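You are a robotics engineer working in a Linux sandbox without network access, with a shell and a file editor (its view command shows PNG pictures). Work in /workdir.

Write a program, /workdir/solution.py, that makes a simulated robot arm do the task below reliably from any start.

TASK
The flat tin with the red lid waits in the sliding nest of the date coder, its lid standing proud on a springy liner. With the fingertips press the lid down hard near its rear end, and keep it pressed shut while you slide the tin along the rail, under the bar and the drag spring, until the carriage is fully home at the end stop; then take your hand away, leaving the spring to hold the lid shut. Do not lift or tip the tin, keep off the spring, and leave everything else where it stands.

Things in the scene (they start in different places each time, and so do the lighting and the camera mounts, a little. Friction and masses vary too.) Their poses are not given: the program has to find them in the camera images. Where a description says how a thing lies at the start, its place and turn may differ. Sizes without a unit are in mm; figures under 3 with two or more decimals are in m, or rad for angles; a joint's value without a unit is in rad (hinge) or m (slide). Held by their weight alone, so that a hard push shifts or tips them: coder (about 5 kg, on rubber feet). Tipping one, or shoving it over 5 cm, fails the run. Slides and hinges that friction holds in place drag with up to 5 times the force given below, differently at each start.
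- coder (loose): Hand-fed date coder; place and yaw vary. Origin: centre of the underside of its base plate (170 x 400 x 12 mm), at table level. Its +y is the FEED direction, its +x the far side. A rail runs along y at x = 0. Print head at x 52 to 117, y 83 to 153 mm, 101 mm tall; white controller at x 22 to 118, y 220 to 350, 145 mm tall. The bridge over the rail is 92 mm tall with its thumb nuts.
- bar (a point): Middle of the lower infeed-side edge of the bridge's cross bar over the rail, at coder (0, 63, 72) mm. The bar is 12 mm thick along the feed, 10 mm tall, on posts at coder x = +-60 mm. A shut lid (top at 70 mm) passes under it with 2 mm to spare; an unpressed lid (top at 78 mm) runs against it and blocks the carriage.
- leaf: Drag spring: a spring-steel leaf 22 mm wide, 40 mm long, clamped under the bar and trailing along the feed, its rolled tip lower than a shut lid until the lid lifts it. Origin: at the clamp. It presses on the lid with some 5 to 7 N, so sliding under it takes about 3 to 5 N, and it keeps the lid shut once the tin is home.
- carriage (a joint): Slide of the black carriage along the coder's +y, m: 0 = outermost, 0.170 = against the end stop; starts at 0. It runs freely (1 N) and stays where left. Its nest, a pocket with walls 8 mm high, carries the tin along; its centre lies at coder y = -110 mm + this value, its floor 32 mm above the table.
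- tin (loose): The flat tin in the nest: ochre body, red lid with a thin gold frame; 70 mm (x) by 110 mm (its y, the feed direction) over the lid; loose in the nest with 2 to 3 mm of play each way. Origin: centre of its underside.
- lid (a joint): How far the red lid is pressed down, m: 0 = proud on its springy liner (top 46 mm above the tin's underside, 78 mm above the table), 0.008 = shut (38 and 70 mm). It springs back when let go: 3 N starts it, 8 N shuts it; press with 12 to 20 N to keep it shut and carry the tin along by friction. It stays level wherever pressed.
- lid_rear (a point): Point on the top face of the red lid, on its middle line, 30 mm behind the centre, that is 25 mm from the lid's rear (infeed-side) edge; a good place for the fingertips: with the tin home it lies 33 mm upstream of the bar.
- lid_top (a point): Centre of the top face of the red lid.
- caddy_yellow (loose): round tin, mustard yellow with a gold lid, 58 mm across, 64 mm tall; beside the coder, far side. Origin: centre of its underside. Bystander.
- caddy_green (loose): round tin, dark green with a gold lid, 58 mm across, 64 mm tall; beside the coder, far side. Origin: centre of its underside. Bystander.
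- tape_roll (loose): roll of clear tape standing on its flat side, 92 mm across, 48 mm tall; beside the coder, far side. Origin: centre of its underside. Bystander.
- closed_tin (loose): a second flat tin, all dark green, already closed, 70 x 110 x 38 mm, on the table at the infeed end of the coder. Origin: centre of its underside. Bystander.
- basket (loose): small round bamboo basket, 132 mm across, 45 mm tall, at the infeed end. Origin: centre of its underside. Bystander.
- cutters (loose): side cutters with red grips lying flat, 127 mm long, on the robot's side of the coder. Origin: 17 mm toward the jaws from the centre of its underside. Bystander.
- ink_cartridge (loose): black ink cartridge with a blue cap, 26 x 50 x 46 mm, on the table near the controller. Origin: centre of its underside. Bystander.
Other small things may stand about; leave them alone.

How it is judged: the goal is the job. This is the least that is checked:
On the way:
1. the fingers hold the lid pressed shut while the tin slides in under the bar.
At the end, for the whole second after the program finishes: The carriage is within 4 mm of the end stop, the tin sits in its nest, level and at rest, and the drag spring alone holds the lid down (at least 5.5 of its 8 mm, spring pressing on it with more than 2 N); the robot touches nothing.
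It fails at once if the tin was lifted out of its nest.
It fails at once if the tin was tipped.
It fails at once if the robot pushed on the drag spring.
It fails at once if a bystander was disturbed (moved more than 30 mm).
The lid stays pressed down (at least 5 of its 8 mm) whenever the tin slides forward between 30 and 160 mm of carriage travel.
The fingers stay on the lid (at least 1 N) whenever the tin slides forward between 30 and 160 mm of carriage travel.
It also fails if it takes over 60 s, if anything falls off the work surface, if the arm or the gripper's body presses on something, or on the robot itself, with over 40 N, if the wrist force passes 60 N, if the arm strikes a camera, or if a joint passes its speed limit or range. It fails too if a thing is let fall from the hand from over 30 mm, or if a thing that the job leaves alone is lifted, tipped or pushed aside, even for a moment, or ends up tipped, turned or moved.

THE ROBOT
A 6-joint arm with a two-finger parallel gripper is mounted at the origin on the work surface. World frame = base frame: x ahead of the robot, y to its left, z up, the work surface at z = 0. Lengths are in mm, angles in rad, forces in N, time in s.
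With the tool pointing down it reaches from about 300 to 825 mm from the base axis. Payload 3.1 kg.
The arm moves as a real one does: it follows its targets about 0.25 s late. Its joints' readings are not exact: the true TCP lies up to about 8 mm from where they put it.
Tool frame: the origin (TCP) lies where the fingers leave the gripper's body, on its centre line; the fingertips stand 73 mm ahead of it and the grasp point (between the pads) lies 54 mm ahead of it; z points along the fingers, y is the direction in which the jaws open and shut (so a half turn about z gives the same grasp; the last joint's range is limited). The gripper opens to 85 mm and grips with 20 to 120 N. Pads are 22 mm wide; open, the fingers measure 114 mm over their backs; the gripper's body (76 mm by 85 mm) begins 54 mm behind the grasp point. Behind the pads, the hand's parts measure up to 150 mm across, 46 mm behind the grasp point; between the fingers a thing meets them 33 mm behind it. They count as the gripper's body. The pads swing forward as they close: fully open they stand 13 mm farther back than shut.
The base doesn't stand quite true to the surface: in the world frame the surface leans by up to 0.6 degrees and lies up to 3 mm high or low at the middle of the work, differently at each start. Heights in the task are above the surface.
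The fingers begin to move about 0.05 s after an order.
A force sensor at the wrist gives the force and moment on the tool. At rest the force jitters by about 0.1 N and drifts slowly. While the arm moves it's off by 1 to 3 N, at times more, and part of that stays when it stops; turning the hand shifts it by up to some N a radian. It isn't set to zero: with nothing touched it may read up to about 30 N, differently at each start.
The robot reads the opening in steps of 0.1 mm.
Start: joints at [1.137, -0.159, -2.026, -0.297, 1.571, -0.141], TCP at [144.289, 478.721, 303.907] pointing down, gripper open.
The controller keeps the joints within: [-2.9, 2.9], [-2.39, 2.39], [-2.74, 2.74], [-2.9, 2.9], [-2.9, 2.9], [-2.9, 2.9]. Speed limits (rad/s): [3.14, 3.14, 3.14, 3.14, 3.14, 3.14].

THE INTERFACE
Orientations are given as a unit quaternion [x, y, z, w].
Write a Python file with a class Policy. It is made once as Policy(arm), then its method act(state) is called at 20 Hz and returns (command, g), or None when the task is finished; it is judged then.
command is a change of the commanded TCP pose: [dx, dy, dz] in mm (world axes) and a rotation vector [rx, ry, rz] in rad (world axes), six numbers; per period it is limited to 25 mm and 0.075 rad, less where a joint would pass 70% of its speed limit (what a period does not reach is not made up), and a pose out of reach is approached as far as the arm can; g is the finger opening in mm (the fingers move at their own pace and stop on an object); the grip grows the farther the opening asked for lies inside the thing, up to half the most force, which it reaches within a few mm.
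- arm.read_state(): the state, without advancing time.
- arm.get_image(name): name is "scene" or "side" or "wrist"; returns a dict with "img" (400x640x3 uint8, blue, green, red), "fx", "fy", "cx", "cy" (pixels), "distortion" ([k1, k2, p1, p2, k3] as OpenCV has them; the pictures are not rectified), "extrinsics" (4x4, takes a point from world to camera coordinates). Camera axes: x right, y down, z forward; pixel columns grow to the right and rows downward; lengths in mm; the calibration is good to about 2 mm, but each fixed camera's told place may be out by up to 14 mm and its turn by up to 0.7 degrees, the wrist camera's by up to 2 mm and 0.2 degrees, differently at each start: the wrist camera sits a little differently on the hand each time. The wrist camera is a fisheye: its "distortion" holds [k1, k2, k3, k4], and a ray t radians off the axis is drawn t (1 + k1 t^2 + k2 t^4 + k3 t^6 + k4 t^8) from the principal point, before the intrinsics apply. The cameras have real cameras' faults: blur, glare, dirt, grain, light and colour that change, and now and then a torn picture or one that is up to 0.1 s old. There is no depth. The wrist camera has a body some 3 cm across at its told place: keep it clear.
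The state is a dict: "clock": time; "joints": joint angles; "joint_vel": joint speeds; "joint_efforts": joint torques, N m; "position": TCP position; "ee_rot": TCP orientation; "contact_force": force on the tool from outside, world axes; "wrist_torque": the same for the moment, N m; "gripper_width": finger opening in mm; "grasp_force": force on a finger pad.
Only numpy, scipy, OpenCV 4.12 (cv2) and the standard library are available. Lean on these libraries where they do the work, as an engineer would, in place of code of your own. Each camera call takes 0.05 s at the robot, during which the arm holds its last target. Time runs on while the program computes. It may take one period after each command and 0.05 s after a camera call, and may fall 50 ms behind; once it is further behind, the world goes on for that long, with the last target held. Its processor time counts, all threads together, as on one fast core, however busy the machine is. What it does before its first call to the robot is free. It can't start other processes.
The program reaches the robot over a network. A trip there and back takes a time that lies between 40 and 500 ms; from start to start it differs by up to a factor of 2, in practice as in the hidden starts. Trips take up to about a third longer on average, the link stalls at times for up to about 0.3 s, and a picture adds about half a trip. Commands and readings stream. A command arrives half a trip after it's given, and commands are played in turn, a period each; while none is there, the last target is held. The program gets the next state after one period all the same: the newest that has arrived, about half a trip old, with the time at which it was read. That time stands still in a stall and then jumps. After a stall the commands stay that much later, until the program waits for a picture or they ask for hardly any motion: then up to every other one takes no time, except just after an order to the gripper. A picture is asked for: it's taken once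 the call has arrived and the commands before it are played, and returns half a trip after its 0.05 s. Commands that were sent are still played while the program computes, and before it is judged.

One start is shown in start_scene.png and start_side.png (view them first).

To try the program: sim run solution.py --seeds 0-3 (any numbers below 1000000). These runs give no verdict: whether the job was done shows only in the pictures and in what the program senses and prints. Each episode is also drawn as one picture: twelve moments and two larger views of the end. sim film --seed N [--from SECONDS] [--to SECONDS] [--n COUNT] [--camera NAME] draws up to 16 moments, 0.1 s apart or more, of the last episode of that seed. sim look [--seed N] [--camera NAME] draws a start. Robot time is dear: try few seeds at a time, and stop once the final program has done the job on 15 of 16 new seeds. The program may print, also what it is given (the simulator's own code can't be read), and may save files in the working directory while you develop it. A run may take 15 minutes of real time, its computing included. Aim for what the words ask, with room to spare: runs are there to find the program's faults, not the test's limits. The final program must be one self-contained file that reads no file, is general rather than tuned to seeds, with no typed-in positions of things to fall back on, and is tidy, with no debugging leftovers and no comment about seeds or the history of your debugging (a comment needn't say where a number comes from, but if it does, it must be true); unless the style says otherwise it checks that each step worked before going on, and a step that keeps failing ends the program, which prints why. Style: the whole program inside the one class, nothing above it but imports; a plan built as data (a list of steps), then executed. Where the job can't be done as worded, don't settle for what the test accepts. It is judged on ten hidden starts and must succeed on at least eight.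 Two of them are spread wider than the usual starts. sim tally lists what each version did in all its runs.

View /workdir/start_scene.png

View /workdir/start_side.png

```bash
cd /workdir; ls -la; sim --help; sim run --help; sim look --help; sim film --help; nproc
```

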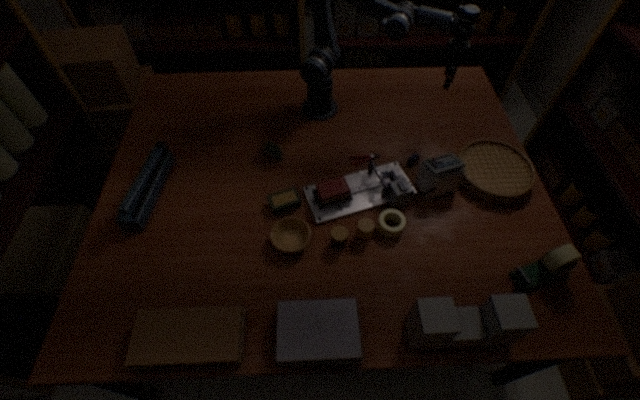

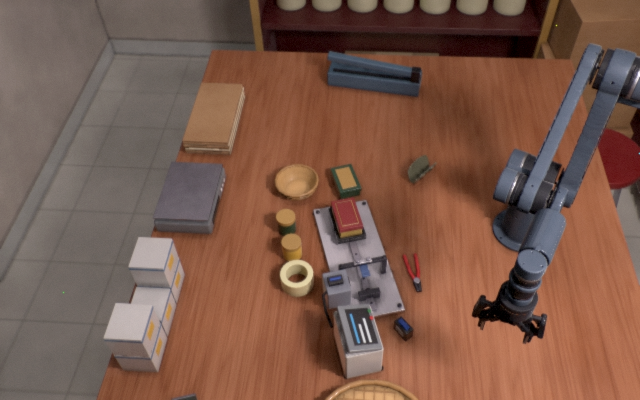

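```text
total 816
drwxr-xr-x  3 agent agent   4096 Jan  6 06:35 .
drwxr-xr-x 23 root  root    4096 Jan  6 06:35 ..
drwxr-xr-x  2 agent agent   4096 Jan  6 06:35 pics
-rw-r--r--  1 agent agent 464590 Jan  1  1970 start_scene.png
-rw-r--r--  1 agent agent 354847 Jan  1  1970 start_side.png
usage: sim [-h] {run,look,film,tally} ...

positional arguments:
  {run,look,film,tally}

options:
  -h, --help            show this help message and exit
usage: sim run [-h] [--seeds SEEDS] [--film] program

positional arguments:
  program

options:
  -h, --help     show this help message and exit
  --seeds SEEDS
  --film
usage: sim look [-h] [--seed SEED] [--camera CAMERA]

options:
  -h, --help       show this help message and exit
  --seed SEED
  --camera CAMERA
usage: sim film [-h] [--seed SEED] [--from START] [--to STOP] [--n N]
                [--camera CAMERA]

options:
  -h, --help       show this help message and exit
  --seed SEED
  --from START
  --to STOP
  --n N
  --camera CAMERA
4
```

```bash
cd /workdir; for s in 0 1 2 3; do sim look --seed $s; done; sim look --seed 0 --camera wrist; ls pics; python3 -c "import cv2,scipy,numpy;print(cv2.__version__,scipy.__version__,numpy.__version__)"; python3 -c "import matplotlib"
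```

```text
picture: /workdir/pics/look_1.png
picture: /workdir/pics/look_2.png
picture: /workdir/pics/look_3.png
picture: /workdir/pics/look_4.png
picture: /workdir/pics/look_5.png
look_1.png
look_2.png
look_3.png
look_4.png
look_5.png
4.12.0 1.16.1 2.3.5
Traceback (most recent call last):
  File "<string>", line 1, in <module>
    import matplotlib
ModuleNotFoundError: No module named 'matplotlib'
```

View /workdir/pics/look_1.png

View /workdir/pics/look_2.png

View /workdir/pics/look_3.png

View /workdir/pics/look_4.png

View /workdir/pics/look_5.png

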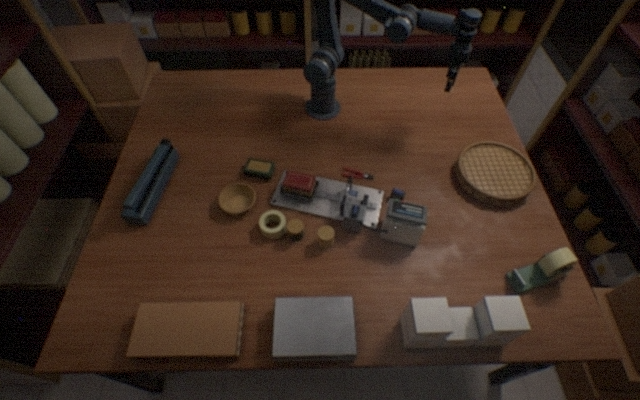

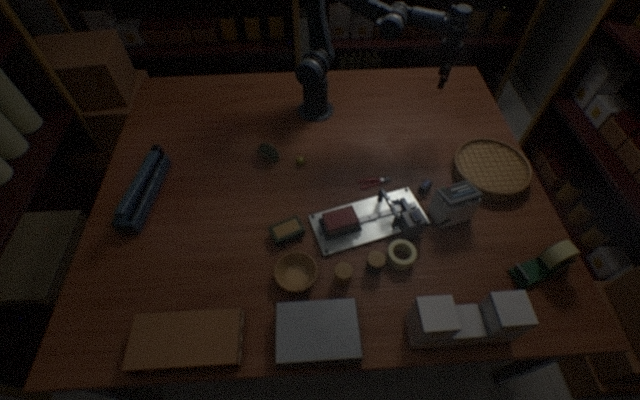

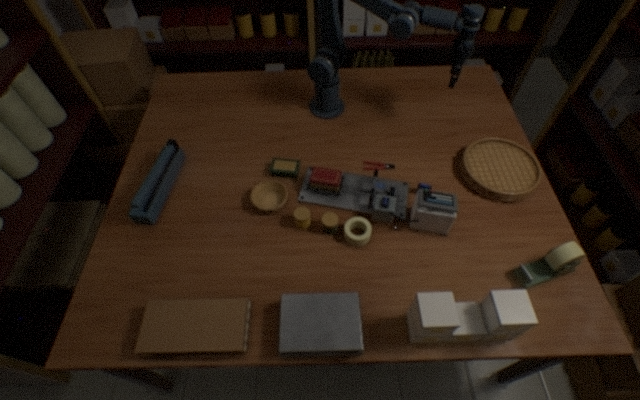

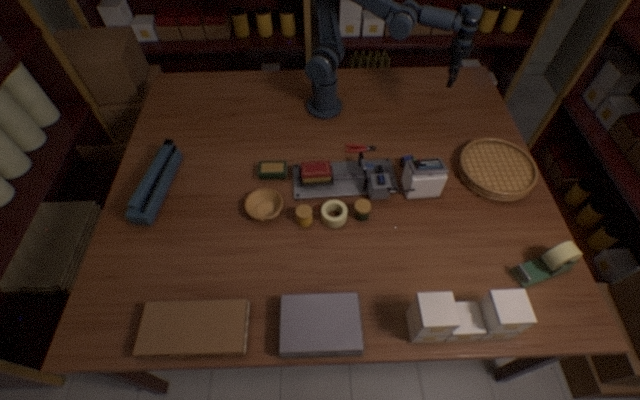

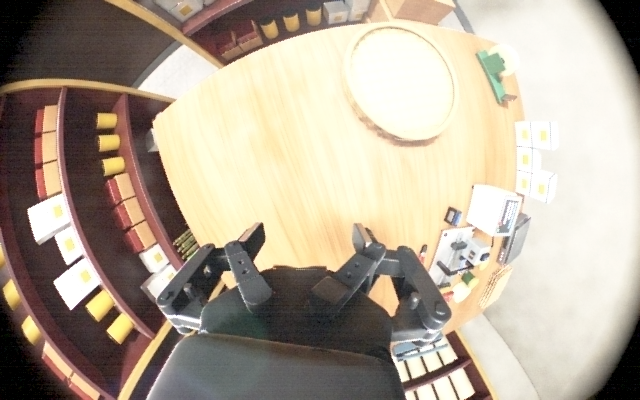

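```bash
cd /workdir; mkdir -p d; cat > probe.py <<'E'
import numpy as np, cv2, pickle, time
from scipy.spatial.transform import Rotation as R
class Policy:
    def __init__(s, arm):
        s.arm=arm; s.g=s.run(); s.out=[]
    def act(s, st):
        s.st=st
        return next(s.g,None)
    def snap(s,n):
        im=s.arm.get_image(n); s.out.append((n,im,s.arm.read_state()))
    def run(s):
        np.set_printoptions(precision=3,suppress=True)
        print(s.st); print(R.from_quat(s.st['ee_rot']).as_matrix())
        for n in ('scene','side','wrist'):
            s.snap(n); print(n,{k:v for k,v in s.out[-1][1].items() if k!='img'}, s.out[-1][2]['clock'])
        p=np.array(s.st['position'],float); r=R.from_quat(s.st['ee_rot'])
        r0=r
        for tgt,yaw in (([500,-120,300],0),([500,-120,230],0)):
            Rt=R.from_matrix([[0,1,0],[1,0,0],[0,0,-1.]]) if r0.as_matrix()[1,0]>0 else R.from_matrix([[0,-1,0],[-1,0,0],[0,0,-1.]])
            d=np.array(tgt)-p; w=(Rt*r.inv()).as_rotvec(); N=int(np.linalg.norm(d)/10)+10
            u=np.diff((1-np.cos(np.linspace(0,np.pi,N+1)))/2)
            for k in u: yield np.r_[d*k,w*k],0
            p=np.array(tgt,float); r=Rt
            for i in range(20): yield np.zeros(6),0
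            s.snap('wrist'); print(s.st)
        pickle.dump(s.out,open('d/probe_%d.pkl'%int(time.time()*1000),'wb'))
E
sim run probe.py --seeds 0-1; ls d
```

```text
seed 0: ran (9.11 s)
  peaks (forces smoothed over 0.04 s; joint_speed as a share of its limit): {'wrist_N': 1.02, 'joint_speed': 0.26}
  printed:
    {'clock': 0.0, 'joints': array([ 1.137, -0.158, -2.033, -0.289,  1.574, -0.141]), 'joint_vel': array([ 0.   , -0.001, -0.001,  0.   , -0.001, -0.   ]), 'joint_efforts': array([ -0.004, -23.758,  18.229,  -4.447,  -0.005,   0.005]), 'position': array([142.375, 476.301, 298.663]), 'ee_rot': array([ 0.803,  0.597, -0.007,  0.002]), 'contact_force': array([ 2.398,  4.615, -7.73 ]), 'wrist_torque': array([ 0.119, -0.146, -0.049]), 'grasp_force': 0.0, 'gripper_width': 85.36200000000001}
    [[ 0.288  0.958 -0.009]
     [ 0.957 -0.288 -0.011]
     [-0.014 -0.005 -1.   ]]
    scene {'fx': 358.1666666666667, 'fy': 358.00000000000006, 'cx': 320.3333333333333, 'cy': 199.83333333333334, 'distortion': array([-0.028,  0.018,  0.   ,  0.   ,  0.   ]), 'extrinsics': array([[   0.027,    1.   ,    0.016,    1.739],
           [   0.814,   -0.013,   -0.581, -405.554],
           [  -0.581,    0.029,   -0.814, 1659.858],
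           [   0.   ,    0.   ,    0.   ,    1.   ]])} 0.15
    side {'fx': 606.6, 'fy': 606.6, 'cx': 328.2, 'cy': 203.1, 'distortion': array([0.033, 0.   , 0.   , 0.   , 0.   ]), 'extrinsics': array([[  -0.994,   -0.112,    0.019,  558.926],
           [  -0.098,    0.762,   -0.64 ,  121.633],
           [   0.057,   -0.638,   -0.768, 1794.172],
           [   0.   ,    0.   ,    0.   ,    1.   ]])} 0.35
    wrist {'fx': 152.5, 'fy': 152.2, 'cx': 320.5, 'cy': 197.15, 'distortion': array([ 0.101, -0.018,  0.   ,  0.   ]), 'extrinsics': array([[  0.958,  -0.288,  -0.005, -10.166],
           [ -0.274,  -0.918,   0.286, 440.326],
           [ -0.086,  -0.272,  -0.958, 514.144],
           [  0.   ,   0.   ,   0.   ,   1.   ]])} 0.55
    {'clock': 5.5, 'joints': array([-0.371, -0.112, -1.982, -0.299,  1.585, -1.942]), 'joint_vel': array([-0.   ,  0.   ,  0.001, -0.   ,  0.   ,  0.001]), 'joint_efforts': array([-4.078, -7.814, 27.651, -7.247,  0.779, -0.917]), 'position': array([ 501.904, -117.557,  305.242]), 'ee_rot': array([ 0.707,  0.707,  0.007, -0.003]), 'contact_force': array([ 1.914,  4.682, -7.861]), 'wrist_torque': array([ 0.128, -0.118, -0.048]), 'grasp_force': 0.0, 'gripper_width': 0.0}
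    {'clock': 7.5583, 'joints': array([-0.371, -0.019, -2.11 , -0.52 ,  1.585, -1.942]), 'joint_vel': array([ 0.   ,  0.001, -0.001, -0.   ,  0.   , -0.001]), 'joint_efforts': array([-4.406, -8.763, 10.459, -7.289,  0.819, -0.891]), 'position': array([ 501.945, -117.567,  235.323]), 'ee_rot': array([ 0.707,  0.707,  0.007, -0.003]), 'contact_force': array([ 2.281,  4.634, -7.67 ]), 'wrist_torque': array([ 0.14 , -0.131, -0.041]), 'grasp_force': 0.0, 'gripper_width': 0.0}
seed 1: ran (9.1 s)
  peaks (forces smoothed over 0.04 s; joint_speed as a share of its limit): {'wrist_N': 1.32, 'joint_speed': 0.26}
  printed:
    {'clock': 0.0, 'joints': array([ 1.142, -0.153, -2.033, -0.29 ,  1.574, -0.141]), 'joint_vel': array([ 0.005,  0.025, -0.025,  0.016,  0.003,  0.   ]), 'joint_efforts': array([ -0.123, -13.995,  18.258,  -4.464,   0.004,   0.012]), 'position': array([140.469, 477.261, 296.214]), 'ee_rot': array([ 0.801,  0.598, -0.009,  0.003]), 'contact_force': array([ 0.689, -4.396, -1.993]), 'wrist_torque': array([-0.041,  0.021, -0.046]), 'grasp_force': 0.0, 'gripper_width': 85.36200000000001}
    [[ 0.284  0.959 -0.011]
     [ 0.959 -0.284 -0.016]
     [-0.018 -0.006 -1.   ]]
    scene {'fx': 358.1666666666667, 'fy': 358.00000000000006, 'cx': 320.3333333333333, 'cy': 199.83333333333334, 'distortion': array([-0.028,  0.018,  0.   ,  0.   ,  0.   ]), 'extrinsics': array([[   0.062,    0.998,    0.009,  -24.482],
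           [   0.802,   -0.045,   -0.596, -419.56 ],
           [  -0.595,    0.044,   -0.803, 1632.246],
           [   0.   ,    0.   ,    0.   ,    1.   ]])} 0.15
    side {'fx': 606.6, 'fy': 606.6, 'cx': 328.2, 'cy': 203.1, 'distortion': array([0.033, 0.   , 0.   , 0.   , 0.   ]), 'extrinsics': array([[  -0.997,   -0.074,   -0.002,  561.896],
           [  -0.055,    0.762,   -0.646,   98.236],
           [   0.049,   -0.644,   -0.763, 1816.693],
           [   0.   ,    0.   ,    0.   ,    1.   ]])} 0.3417
    wrist {'fx': 152.5, 'fy': 152.2, 'cx': 320.5, 'cy': 197.15, 'distortion': array([ 0.101, -0.018,  0.   ,  0.   ]), 'extrinsics': array([[  0.959,  -0.284,  -0.006,  -9.948],
           [ -0.27 ,  -0.918,   0.29 , 439.268],
           [ -0.087,  -0.277,  -0.957, 513.806],
           [  0.   ,   0.   ,   0.   ,   1.   ]])} 0.5417
    {'clock': 5.4917, 'joints': array([-0.374, -0.108, -1.971, -0.291,  1.59 , -1.94 ]), 'joint_vel': array([ 0.006,  0.   ,  0.   ,  0.001, -0.   ,  0.   ]), 'joint_efforts': array([ 3.984, -7.813, 27.719, -7.311,  0.806, -0.917]), 'position': array([ 503.732, -118.873,  307.69 ]), 'ee_rot': array([ 0.709,  0.705,  0.009, -0.004]), 'contact_force': array([ 1.109, -4.353, -2.621]), 'wrist_torque': array([-0.073,  0.004, -0.037]), 'grasp_force': 0.0, 'gripper_width': 0.0}
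    {'clock': 7.55, 'joints': array([-0.373, -0.017, -2.1  , -0.51 ,  1.59 , -1.94 ]), 'joint_vel': array([ 0.   ,  0.001, -0.   , -0.001, -0.   ,  0.001]), 'joint_efforts': array([ 3.403, -8.792, 10.555, -7.291,  0.252, -0.901]), 'position': array([ 503.869, -118.472,  237.767]), 'ee_rot': array([ 0.709,  0.705,  0.009, -0.004]), 'contact_force': array([ 0.945, -4.465, -2.466]), 'wrist_torque': array([-0.077,  0.012, -0.03 ]), 'grasp_force': 0.0, 'gripper_width': 0.0}
seed 0 drawn, picture: /workdir/pics/film_2_0.png
seed 1 drawn, picture: /workdir/pics/film_2_1.png
2 run
probe_1799217381229.pkl
probe_1799217381947.pkl
```

```bash
cd /workdir; cat > v.py <<'E'
import pickle,glob,cv2,numpy as np
from scipy.spatial.transform import Rotation as R
np.set_printoptions(precision=3,suppress=True)
rows=[]
for f in sorted(glob.glob('d/probe*')):
    o=pickle.load(open(f,'rb'))
    for n,im,st in o[2:]:
        T=np.eye(4);T[:3,:3]=R.from_quat(st['ee_rot']).as_matrix();T[:3,3]=st['position']
        print(st['position'],st['clock']);print(np.linalg.inv(T)@np.linalg.inv(im['extrinsics']))
    rows.append(np.hstack([o[3][1]['img'],o[4][1]['img']]))
cv2.imwrite('a.png',cv2.resize(np.vstack(rows),None,fx=1.5,fy=1.5,interpolation=cv2.INTER_CUBIC))
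E
python3 v.py
```

View /workdir/a.png

```text
[140.495 477.185 295.96 ] 0.5417
[[  0.001  -0.962  -0.272  70.781]
 [  1.      0.001   0.001  12.129]
 [ -0.001  -0.272   0.962 -69.557]
 [  0.      0.      0.      1.   ]]
[ 503.827 -118.517  307.69 ] 5.7
[[  0.     -0.962  -0.273  70.646]
 [  1.      0.      0.001  12.144]
 [ -0.001  -0.273   0.962 -69.283]
 [  0.      0.      0.      1.   ]]
[ 503.854 -118.467  237.72 ] 7.75
[[  0.001  -0.962  -0.273  70.761]
 [  1.      0.      0.001  12.162]
 [ -0.001  -0.273   0.962 -69.295]
 [  0.      0.      0.      1.   ]]
[142.378 476.29  298.705] 0.55
[[  0.001  -0.962  -0.273  70.76 ]
 [  1.      0.      0.001  12.16 ]
 [ -0.001  -0.273   0.962 -69.288]
 [  0.      0.      0.      1.   ]]
[ 501.911 -117.574  305.239] 5.7083
[[  0.001  -0.962  -0.273  70.765]
 [  1.      0.      0.001  12.159]
 [ -0.001  -0.273   0.962 -69.283]
 [  0.      0.      0.      1.   ]]
[ 501.927 -117.562  235.261] 7.7583
[[  0.001  -0.962  -0.273  70.76 ]
 [  1.      0.      0.001  12.164]
 [ -0.001  -0.273   0.962 -69.302]
 [  0.      0.      0.      1.   ]]
```

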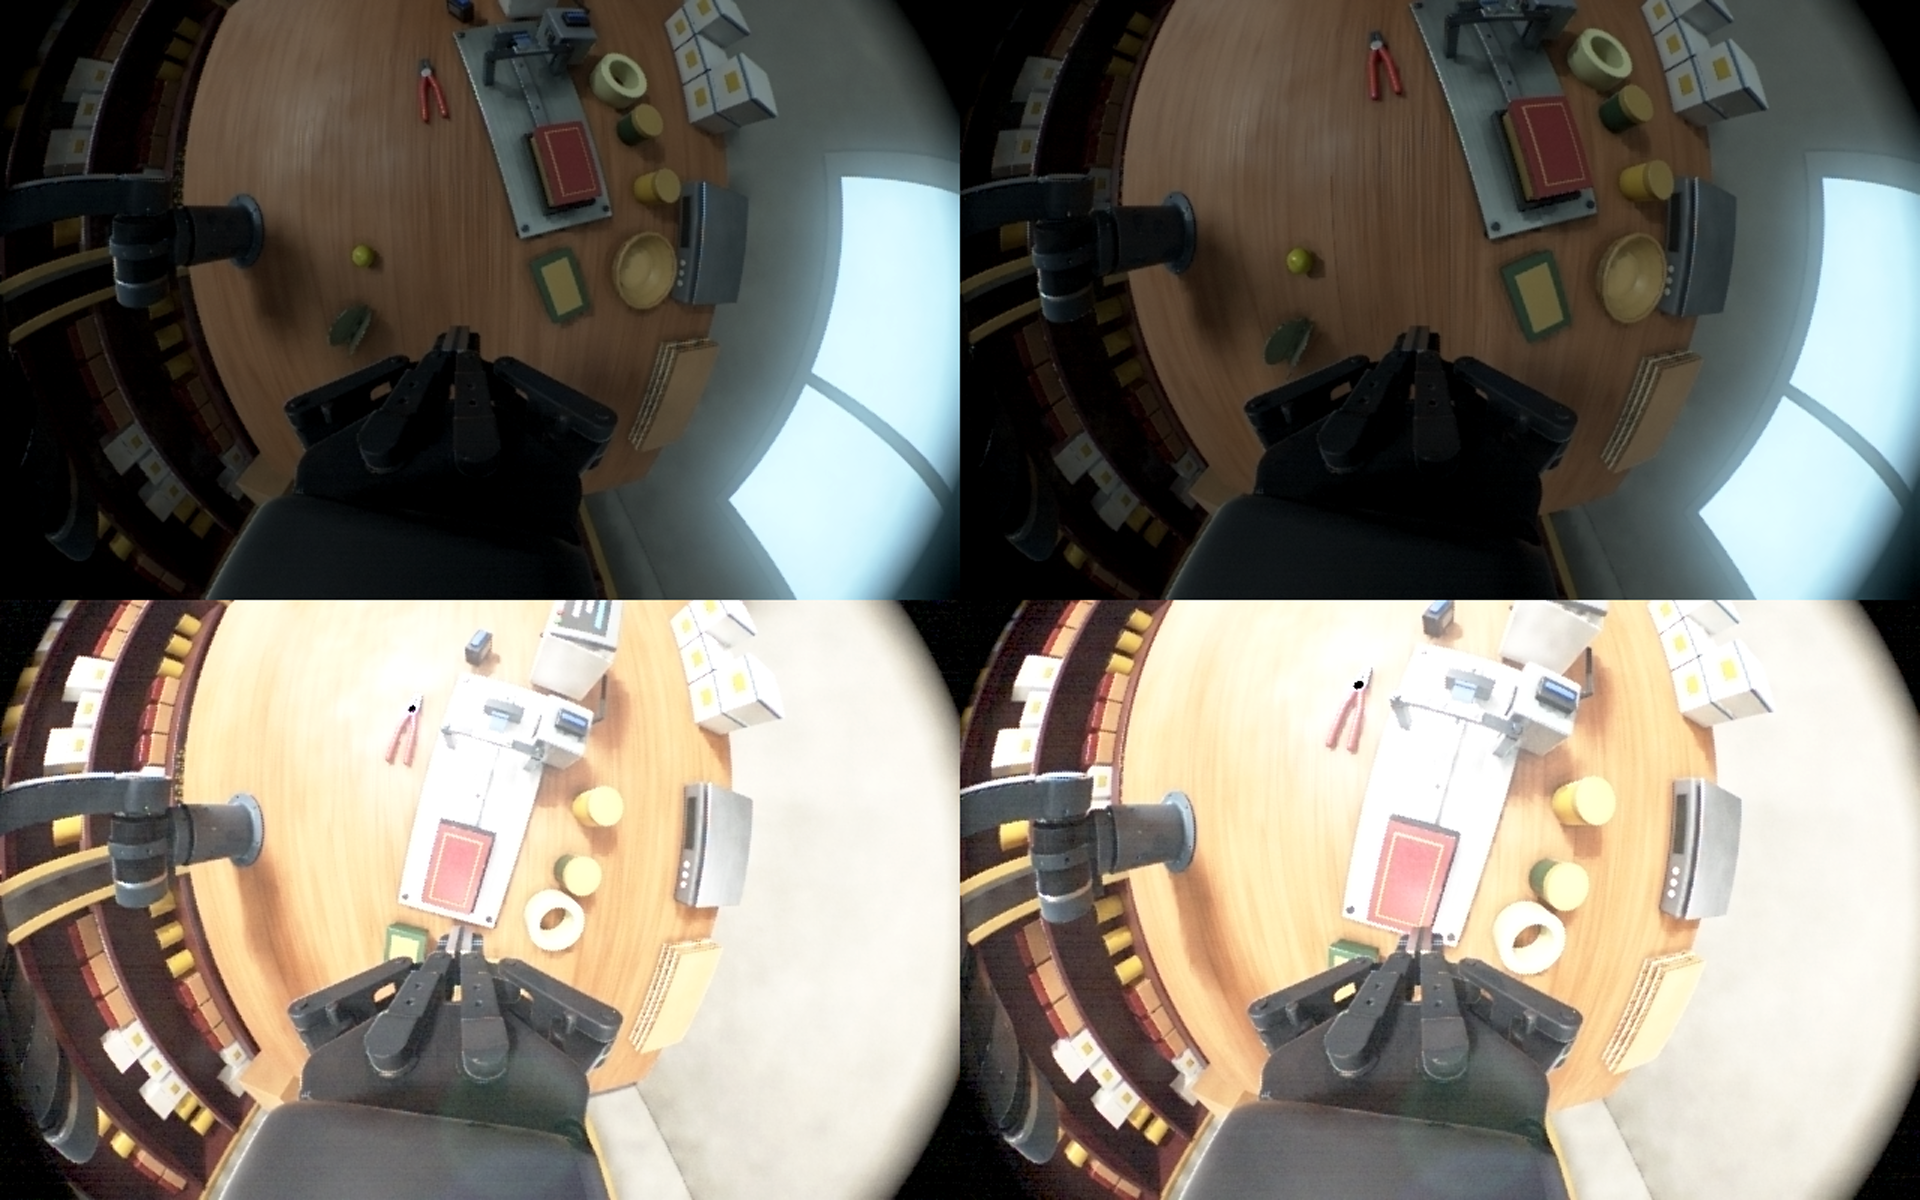

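```bash
cd /workdir; cat > v2.py <<'E'
import pickle,glob,cv2,numpy as np
def proj(im,P):
    E=im['extrinsics'];K=np.array([[im['fx'],0,im['cx']],[0,im['fy'],im['cy']],[0,0,1]])
    c=(P.reshape(-1,3)@E[:3,:3].T+E[:3,3]).reshape(-1,1,3);z=np.zeros(3);D=np.array(im['distortion'],float)
    f=cv2.fisheye.projectPoints if len(D)==4 else cv2.projectPoints
    return f(c,z,z,K,D)[0].reshape(P.shape[:-1]+(2,)).astype(np.float32)
rows=[]
for f in sorted(glob.glob('d/probe*')):
    o=pickle.load(open(f,'rb'));r=[];r2=[];r3=[]
    for i in (0,1,4):
        im=o[i][1]
        X,Y=np.meshgrid(np.arange(300,850,1.25),np.arange(300,-300,-1.25))
        uv=proj(im,np.dstack([X,Y,0*X+78]))
        w=cv2.remap(im['img'],uv,None,cv2.INTER_LINEAR)
        L=np.log(cv2.GaussianBlur(im['img'].astype(np.float32),(0,0),.7)+8)
        m=cv2.remap(L[...,2]+L[...,0]-2*L[...,1],uv,None,cv2.INTER_LINEAR)
        g=lambda m:cv2.cvtColor(np.clip(m*140+80,0,255).astype(np.uint8),cv2.COLOR_GRAY2BGR)
        r.append(g(m))
    r.append(g(cv2.remap(L[...,2]-L[...,0],uv,None,cv2.INTER_LINEAR)))
    rows.append(np.hstack(r))
cv2.imwrite('a.png',np.vstack(rows))
E
python3 v2.py
```

View /workdir/a.png

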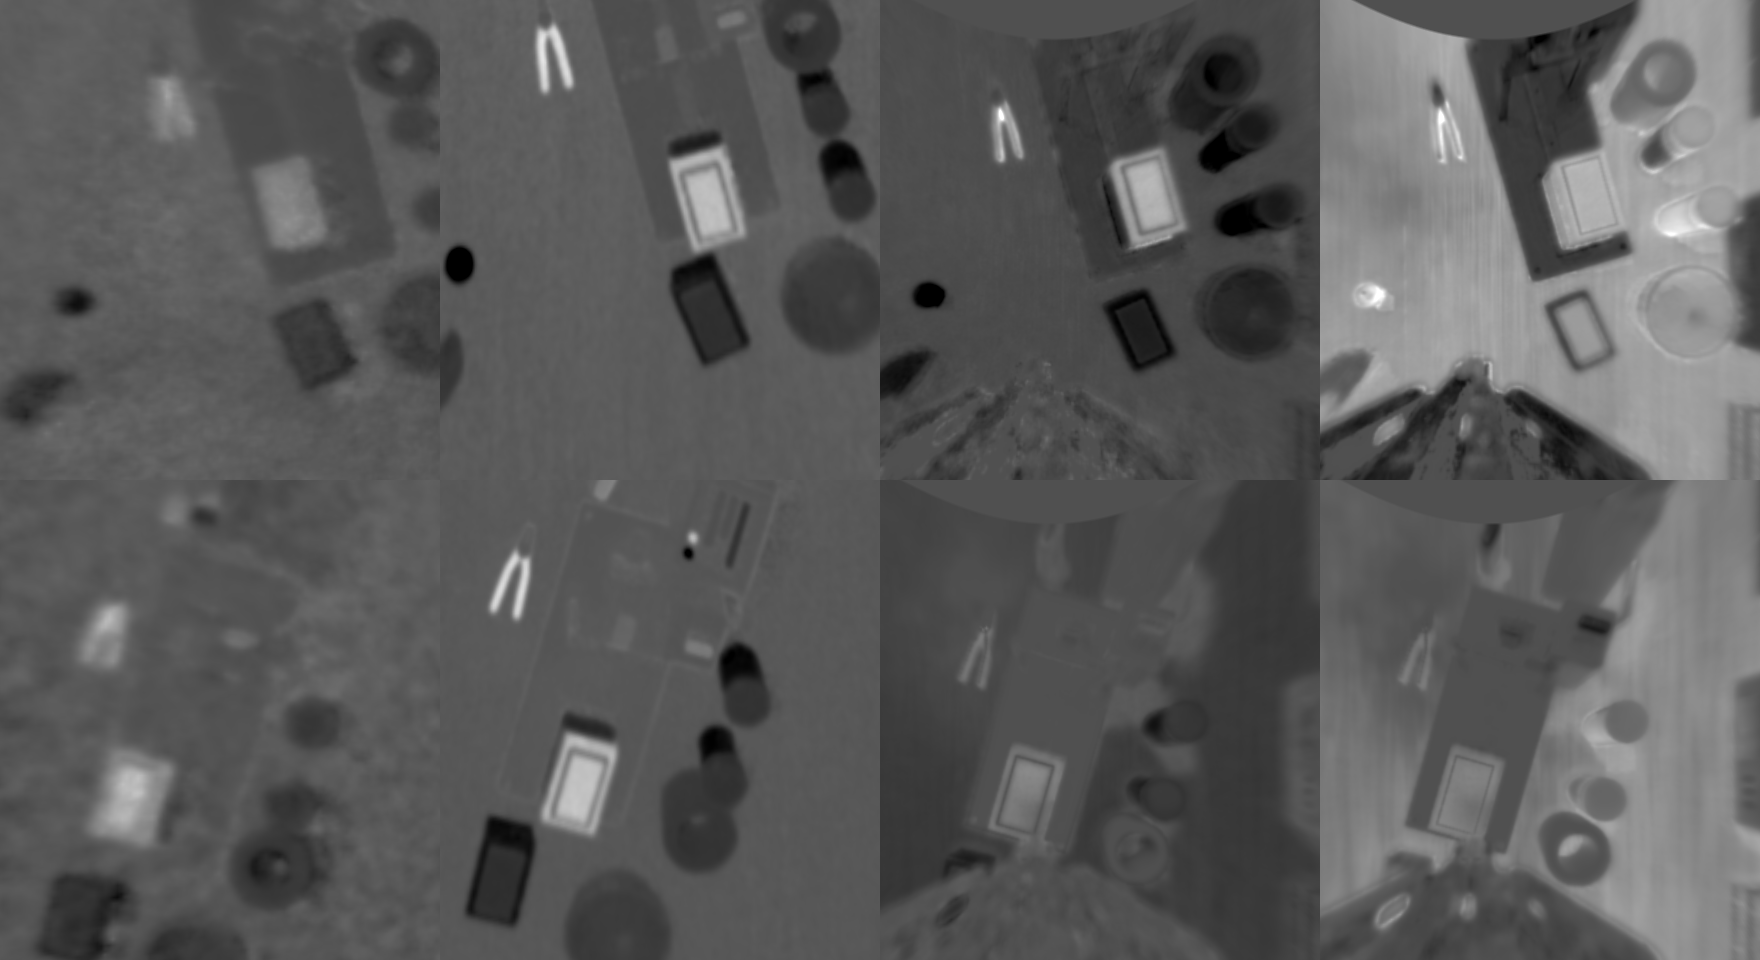

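```bash
cd /workdir; cat > solution.py <<'E'
import cv2
import numpy as np
from scipy.ndimage import gaussian_filter1d
from scipy.optimize import least_squares
from scipy.spatial.transform import Rotation


class Policy:
    """Presses the red lid shut with closed fingertips and slides the tin home.

    A pose is (x, y, z, yaw) in mm and rad; its local +y is the feed direction.
    Each step is a generator of commands that returns None, or why it failed.
    """

    PERIOD = 0.05
    FINGERTIP = 73.0
    LID_HALF = (35.0, 55.0)
    LID_PROUD, LID_STROKE = 78.0, 8.0
    PRESS_BEHIND = 30.0
    PLATE_HALF_WIDTH, PLATE_TOP = 85.0, 12.0
    TRAVEL = 170.0
    PRESS_FORCE = 17.0

    def __init__(self, arm):
        cv2.setNumThreads(1)
        self.arm = arm
        self.state = None
        self.plan = [
            ("find the tin", self.find_tin, 3),
            ("measure the lid and the rail", self.measure, 3),
            ("press the lid shut", self.press, 1),
            ("slide the tin home", self.slide, 1),
            ("take the hand away", self.withdraw, 1),
        ]
        self.commands = self.execute()

    def act(self, state):
        self.state = state
        command = next(self.commands, None)
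        return None if command is None else (command, 0.0)

    def execute(self):
        self.target = self.position()
        self.target_rot = Rotation.from_quat(self.state["ee_rot"])
        for name, step, tries in self.plan:
            for _ in range(tries):
                fault = yield from step()
                if not fault:
                    break
                print(f"{name}: {fault}")
            else:
                return

    # Steps

    def find_tin(self):
        yield from self.hold(0.1)
        found = []
        for name in ("side", "scene"):
            view = self.look(name)
            score, lid = self.search_lid(view, (550.0, 0.0), (330.0, 500.0), self.LID_PROUD)
            found.append((score, self.face_feed(view, lid)))
        print(found)
        score, self.lid = max(found, key=lambda f: f[0])

    def measure(self):
        yield from self.move(self.world(self.lid, (0, -75, 150)), self.lid[3], 250)
        view = self.look("wrist")
        score, lid = self.search_lid(view, self.lid[:2], (140.0, 140.0), self.LID_PROUD)
        lid = self.face_feed(view, lid)
        lid, share = self.fit_lid(view, lid)
        print(score, lid, share)
        yield from self.move(self.world(lid, (0, -75, 112)), lid[3], 100)
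        for i in range(2):
            view = self.look("wrist")
            lid, share = self.fit_lid(view, lid)
            plate, share2 = self.fit_plate(view, lid)
            print(lid, share, plate, share2)
        self.lid = lid
        self.yaw = plate[3]

    def press(self):
        spot = self.world(self.lid, (0, -self.PRESS_BEHIND, self.FINGERTIP + 12))
        yield from self.move(spot, self.yaw, 80)
        self.look("wrist")
        rest = []
        for _ in range(8):
            yield np.zeros(6)
            rest.append(self.state["contact_force"])
        self.bias = np.mean(rest, axis=0)
        while self.force()[2] < 2.5:
            yield self.nudge((0, 0, -0.3))
        touch = self.position()[2]
        print("touch", touch, self.lid[2] + self.FINGERTIP)
        for _ in range(160):
            yield self.nudge((0, 0, np.clip(0.01 * (self.force()[2] - self.PRESS_FORCE), -0.15, 0.15)))

    def slide(self):
        frame = Rotation.from_euler("z", self.yaw)
        start = self.target.copy()
        while frame.inv().apply(self.target - start)[1] < 178:
            f = frame.inv().apply(self.force())
            gone = frame.inv().apply(self.target - start)[1]
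            dz = np.clip(0.004 * (f[2] - self.PRESS_FORCE), -0.15, 0.15)
            yield self.nudge(frame.apply((0, 0.7 if gone < 160 else 0.2, dz)))
        yield from self.hold(1.0)
        self.look("wrist")

    def withdraw(self):
        yield from self.move(self.target + (0, 0, 45), self.yaw, 40)
        self.look("wrist")
        yield from self.move(self.target + self.world((0, 0, 0, self.yaw), (0, -60, 25)), self.yaw, 80)
        self.look("wrist")

    # Motion

    def position(self):
        return np.array(self.state["position"], float)

    def force(self):
        return np.asarray(self.state["contact_force"]) - self.bias

    def nudge(self, shift, turn=(0, 0, 0)):
        self.target = self.target + shift
        self.target_rot = Rotation.from_rotvec(turn) * self.target_rot
        return np.r_[shift, turn]

    def hold(self, seconds):
        for _ in range(round(seconds / self.PERIOD)):
            yield np.zeros(6)

    def settle(self):
        yield from self.hold(0.6)
        calm = 0
        for _ in range(40):
            calm = calm + 1 if np.abs(self.state["joint_vel"]).max() < 0.006 else 0
            if calm >= 4:
                break
            yield np.zeros(6)

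    def move(self, goal, yaw, speed):
        c, s = np.cos(yaw), np.sin(yaw)
        rot = Rotation.from_matrix([[-s, c, 0], [c, s, 0], [0, 0, -1]])
        turn = (rot * self.target_rot.inv()).as_rotvec()
        seconds = max(np.linalg.norm(goal - self.target) / speed, np.linalg.norm(turn) / 0.6, 0.4)
        shares = (1 - np.cos(np.linspace(0, np.pi, int(seconds / self.PERIOD) + 1))) / 2
        first, last = (np.array([np.hypot(x, y), np.arctan2(y, x), z]) for x, y, z in (self.target, goal))
        for share, part in zip(shares[1:], np.diff(shares)):
            radius, bearing, z = first + share * (last - first)
            point = np.array([radius * np.cos(bearing), radius * np.sin(bearing), z])
            yield self.nudge(point - self.target, turn * part)
        yield from self.settle()
        self.target = self.position()
        self.target_rot = Rotation.from_quat(self.state["ee_rot"])

    # Vision

    @staticmethod
    def world(pose, points):
        return Rotation.from_euler("z", pose[3]).apply(points) + pose[:3]

    @staticmethod
    def grid(xs, ys):
        x, y = np.meshgrid(xs, ys)
        return np.stack([x, y, np.zeros_like(x)], axis=-1)

    def look(self, name):
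        view = dict(self.arm.get_image(name))
        smooth = cv2.GaussianBlur(view["img"].astype(np.float32), (0, 0), 0.6)
        blue, green, red = cv2.split(np.log(smooth + 8))
        view["redness"] = red + blue - 2 * green
        view["warmth"] = red - blue
        return view

    def sample(self, view, channel, pose, points):
        extrinsics = np.asarray(view["extrinsics"])
        rays = self.world(pose, points.reshape(-1, 3)) @ extrinsics[:3, :3].T + extrinsics[:3, 3]
        matrix = np.array([[view["fx"], 0, view["cx"]], [0, view["fy"], view["cy"]], [0, 0, 1]])
        distortion = np.asarray(view["distortion"], float)
        project = cv2.fisheye.projectPoints if len(distortion) == 4 else cv2.projectPoints
        pixels = project(rays[:, None], np.zeros(3), np.zeros(3), matrix, distortion)[0]
        pixels = pixels.reshape(*points.shape[:2], 2).astype(np.float32)
        return cv2.remap(view[channel], pixels, None, cv2.INTER_LINEAR)

    def search_lid(self, view, centre, reach, height):
        cell, half = 4.0, 20
        xs, ys = (np.arange(-r, r, cell) for r in reach)
        top = self.sample(view, "redness", np.r_[centre, height, 0], self.grid(xs, ys))
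        span = np.arange(-half, half + 1) * cell
        cells = self.grid(span, span).reshape(-1, 3)
        best = (-np.inf, None)
        for yaw in np.radians(np.arange(-90, 90, 5)):
            local = Rotation.from_euler("z", -yaw).apply(cells)[:, :2]
            outside = (np.abs(local) - self.LID_HALF).max(axis=1)
            template = np.clip(0.5 - outside / cell, 0, 1).reshape(len(span), -1).astype(np.float32)
            likeness = cv2.matchTemplate(top, template, cv2.TM_CCOEFF_NORMED)
            contrast = cv2.matchTemplate(top, template, cv2.TM_CCOEFF) / (template.var() * template.size)
            _, score, _, (col, row) = cv2.minMaxLoc(likeness * np.clip(contrast / 0.3, 0, 1))
            if score > best[0]:
                best = (score, np.array([centre[0] + xs[col + half], centre[1] + ys[row + half], height, yaw]))
        return best

    def face_feed(self, view, lid):
        ahead = self.grid(np.arange(-60.0, 61, 10), np.arange(110.0, 250, 10))
        ahead[..., 2] = self.PLATE_TOP - self.LID_PROUD
        both = (lid, lid + (0, 0, 0, np.pi))
        return min(both, key=lambda pose: np.median(self.sample(view, "warmth", pose, ahead)))

    def fit_edges(self, view, channel, pose, points, normals, reaches, free):
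        eye = np.linalg.inv(view["extrinsics"])[:3, 3]
        pose = np.array(pose, float)
        for reach in reaches:
            offsets = np.arange(-reach - 2, reach + 2.1, 0.25)
            profiles = self.sample(view, channel, pose, points[:, None] + offsets[:, None] * normals[:, None])
            slopes = gaussian_filter1d(profiles, 4, axis=1, order=1, mode="nearest")
            rays = self.world(pose, points + offsets[slopes.argmax(axis=1), None] * normals) - eye

            def misfit(values):
                trial = pose.copy()
                trial[free] = values
                hits = eye + rays * (trial[2] - eye[2]) / rays[:, 2:]
                local = Rotation.from_euler("z", -trial[3]).apply(hits - trial[:3])
                return ((local - points) * normals).sum(axis=1)

            fit = least_squares(misfit, pose[free], loss="cauchy", f_scale=reach / 6, x_scale="jac")
            pose[free] = fit.x
        return pose, np.mean(np.abs(fit.fun) < 1.0)

    def fit_lid(self, view, guess):
        hx, hy = self.LID_HALF
        edges = [((s * hx, y, 0), (-s, 0, 0)) for s in (-1, 1) for y in np.arange(-48, 49, 3)]
        edges += [((x, s * hy, 0), (0, -s, 0)) for s in (-1, 1) for x in np.arange(-27, 28, 3)]
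        points, normals = np.array(edges, float).transpose(1, 0, 2)
        return self.fit_edges(view, "redness", guess, points, normals, (5, 3, 2), [0, 1, 2, 3])

    def fit_plate(self, view, lid):
        edges = [((s * self.PLATE_HALF_WIDTH, y, 0), (s, 0, 0)) for s in (-1, 1) for y in np.arange(-80, 160, 4)]
        edges += [((x, -90, 0), (0, -1, 0)) for x in np.arange(-80, 81, 8) if abs(x) > 50]
        points, normals = np.array(edges, float).transpose(1, 0, 2)
        guess = lid + (0, 0, self.PLATE_TOP - self.LID_PROUD, 0)
        return self.fit_edges(view, "warmth", guess, points, normals, (14, 6, 3), [0, 1, 2, 3])
E
cat > mkdev.sh <<'E'
cp solution.py dev.py
cat >> dev.py <<'F'

import pickle, time
np.set_printoptions(precision=3, suppress=True, linewidth=160)
_Base = Policy
class Policy(_Base):
    def __init__(self, arm):
        super().__init__(arm); self._log=[]; self._views=[]
    def look(self, name):
        v = super().look(name)
        self._views.append((name, self.state['clock'], {k:x for k,x in v.items() if k not in ('redness','warmth')}))
        return v
    def act(self, state):
        r = super().act(state)
        self._log.append((dict(state), self.target.copy()))
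        if r is None:
            keep={k:x for k,x in vars(self).items() if isinstance(x,(float,np.ndarray))}
            pickle.dump((self._log,self._views,keep), open('d/run_%d.pkl'%int(time.time()*1000),'wb'))
        return r
F
E
cat > t0.py <<'E'
import pickle,glob,numpy as np,time
from solution import Policy
np.set_printoptions(precision=3,suppress=True)
class A:
    def get_image(s,n): return s.im
a=A();p=Policy(a)
for f in sorted(glob.glob('d/probe*')):
    o=pickle.load(open(f,'rb'))
    for i in (0,1,3,4):
        a.im=o[i][1];t=time.time();v=p.look('');sc,l=p.search_lid(v,(550,0),(330,500) if i<2 else (200,200),78);l=p.face_feed(v,l);print(sc,l,time.time()-t)
        if i>2:
            t=time.time();l,s=p.fit_lid(v,l);print(l,s,p.fit_plate(v,l),time.time()-t)
E
python3 t0.py
```

```text
0.8653393983840942 [664.     44.     78.      0.262] 0.07374072074890137
0.8814707398414612 [636.     52.     78.      0.262] 0.0475311279296875
0.9262401461601257 [634.     52.     78.      0.262] 0.01602339744567871
[634.529  54.13   78.605   0.276] 0.7980769230769231 (array([634.677,  55.976,  13.351,   0.281]), np.float64(0.890625)) 0.028139114379882812
0.915757954120636 [634.     52.     78.      0.262] 0.014308452606201172
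[631.458  49.857  83.875   0.282] 0.9326923076923077 (array([635.361,  55.924,  11.03 ,   0.28 ]), np.float64(0.6484375)) 0.022867202758789062
0.9010800123214722 [464.    -96.     78.     -0.262] 0.045351266860961914
0.8868232369422913 [476.    -80.     78.     -0.262] 0.04601907730102539
0.7155563235282898 [482.    -92.     78.     -0.262] 0.015107154846191406
[484.442 -88.019  93.019  -0.275] 0.8365384615384616 (array([479.748, -92.106,  14.328,  -0.279]), np.float64(0.8984375)) 0.024866342544555664
0.7347666621208191 [482.   -92.    78.     2.88] 0.012273550033569336
[483.814 -91.223  82.233   2.862] 0.9423076923076923 (array([ 472.721, -117.344,   12.869,    2.859]), np.float64(0.65625)) 0.024248838424682617
```

```bash
cd /workdir; python3 - <<'E'
s=open('solution.py').read()
s=s.replace("""        lid = self.face_feed(view, lid)
        lid, share""","""        lid[3] += np.pi * np.round((self.lid[3] - lid[3]) / np.pi)
        lid, share""")
open('solution.py','w').write(s)
E
sh mkdev.sh; sim run dev.py --seeds 0-1
cat > plot.py <<'E'
import pickle,glob,sys,numpy as np,cv2
from scipy.spatial.transform import Rotation as R
np.set_printoptions(precision=2,suppress=True,linewidth=160)
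def load(n): return [pickle.load(open(f,'rb')) for f in sorted(glob.glob('d/run*'))[-n:]]
def panel(t,ys,lo,hi,name,W=900,H=200):
    im=np.full((H,W,3),255,np.uint8)
    for v in np.linspace(lo,hi,7):
        y=int((hi-v)/(hi-lo)*(H-1));cv2.line(im,(0,y),(W,y),(220,)*3);cv2.putText(im,'%.1f'%v,(0,max(y,10)),0,.35,(0,0,0))
    for v in range(int(t[0])+1,int(t[-1])+1,2):
        x=int((v-t[0])/(t[-1]-t[0])*W);cv2.line(im,(x,0),(x,H),(235,)*3);cv2.putText(im,str(v),(x,H-3),0,.35,(0,0,0))
    for y,c in zip(ys,[(0,0,220),(0,150,0),(220,0,0),(0,0,0)]):
        cv2.polylines(im,[np.c_[(t-t[0])/(t[-1]-t[0])*W,np.clip((hi-y)/(hi-lo),-1,2)*H].astype(np.int32)],False,c,1,cv2.LINE_AA)
    cv2.putText(im,name,(60,12),0,.45,(0,0,0));cv2.line(im,(0,H-1),(W,H-1),(0,0,0));return im
if __name__=='__main__':
  cols=[]
  for log,views,k in load(int(sys.argv[1])):
    t=np.array([s['clock'] for s,_ in log]);P=np.array([s['position'] for s,_ in log]);T=np.array([x for _,x in log]);F=np.array([s['contact_force'] for s,_ in log])-k['bias']
    r=R.from_euler('z',-k['yaw']);i=np.argmax(P[:,2]<k['lid'][2]+73+14);o=T[i+30].copy();o[2]=k['lid'][2]+73
    P=r.apply(P-o)[i:];T=r.apply(T-o)[i:];F=r.apply(F)[i:];t=t[i:]
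    if len(sys.argv)>2: cols.append(np.vstack([panel(t,F.T,-20,28,'F xyz',620,180),panel(t,[P[:,0],(T-P)[:,1],P[:,2],T[:,2]],-14,10,'x, ylag, z, zt',620,130)]));continue
    cols.append(np.vstack([panel(t,F.T,-20,28,'F xyz',H=320),panel(t,[P[:,2],T[:,2]],-14,4,'z, zt'),panel(t,[P[:,0],T[:,0],(T-P)[:,1]],-6,12,'x, xt, ylag'),panel(t,[P[:,1],T[:,1]],155,185,'y, yt')]))
  if len(sys.argv)>2:
    while len(cols)%3: cols.append(cols[0]*0)
    cv2.imwrite('a.png',np.vstack([np.hstack(cols[i:i+3]) for i in range(0,len(cols),3)]))
  else: cv2.imwrite('a.png',np.hstack(cols))
E
python3 plot.py 2
```

View /workdir/a.png

```text
seed 0: ran (40.55 s)
  peaks (forces smoothed over 0.04 s; joint_speed as a share of its limit): {'wrist_N': 21.95, 'joint_speed': 0.29}
  printed:
    [(0.8875343799591064, array([476.   , -80.   ,  78.   ,  -0.262])), (0.9079829454421997, array([464.   , -96.   ,  78.   ,  -0.262]))]
    0.8171830177307129 [480.511 -92.386  82.035  -0.283] 0.8173076923076923
    [482.312 -93.634  76.999  -0.281] 0.9615384615384616 [480.048 -92.478  12.836  -0.281] 0.8671875
    [482.329 -93.588  77.103  -0.281] 0.9615384615384616 [480.07  -92.384  12.868  -0.281] 0.8671875
    touch 151.52485927466188 150.1027719524459
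seed 1: ran (41.27 s)
  peaks (forces smoothed over 0.04 s; joint_speed as a share of its limit): {'wrist_N': 24.36, 'joint_speed': 0.31}
  printed:
    [(0.8814565539360046, array([632.   ,  56.   ,  78.   ,   0.262])), (0.850059449672699, array([664.   ,  48.   ,  78.   ,   0.262]))]
    0.8995778560638428 [639.293  54.823  77.245   0.276] 0.8365384615384616
    [639.116  55.15   75.711   0.275] 0.8076923076923077 [636.699  55.921  11.685   0.28 ] 0.8828125
    [639.067  55.105  75.563   0.276] 0.8173076923076923 [636.718  55.991  11.678   0.279] 0.8671875
    touch 148.57212287497939 148.56279413956952
seed 0 drawn, picture: /workdir/pics/film_4_0.png
seed 1 drawn, picture: /workdir/pics/film_4_1.png
2 run
```

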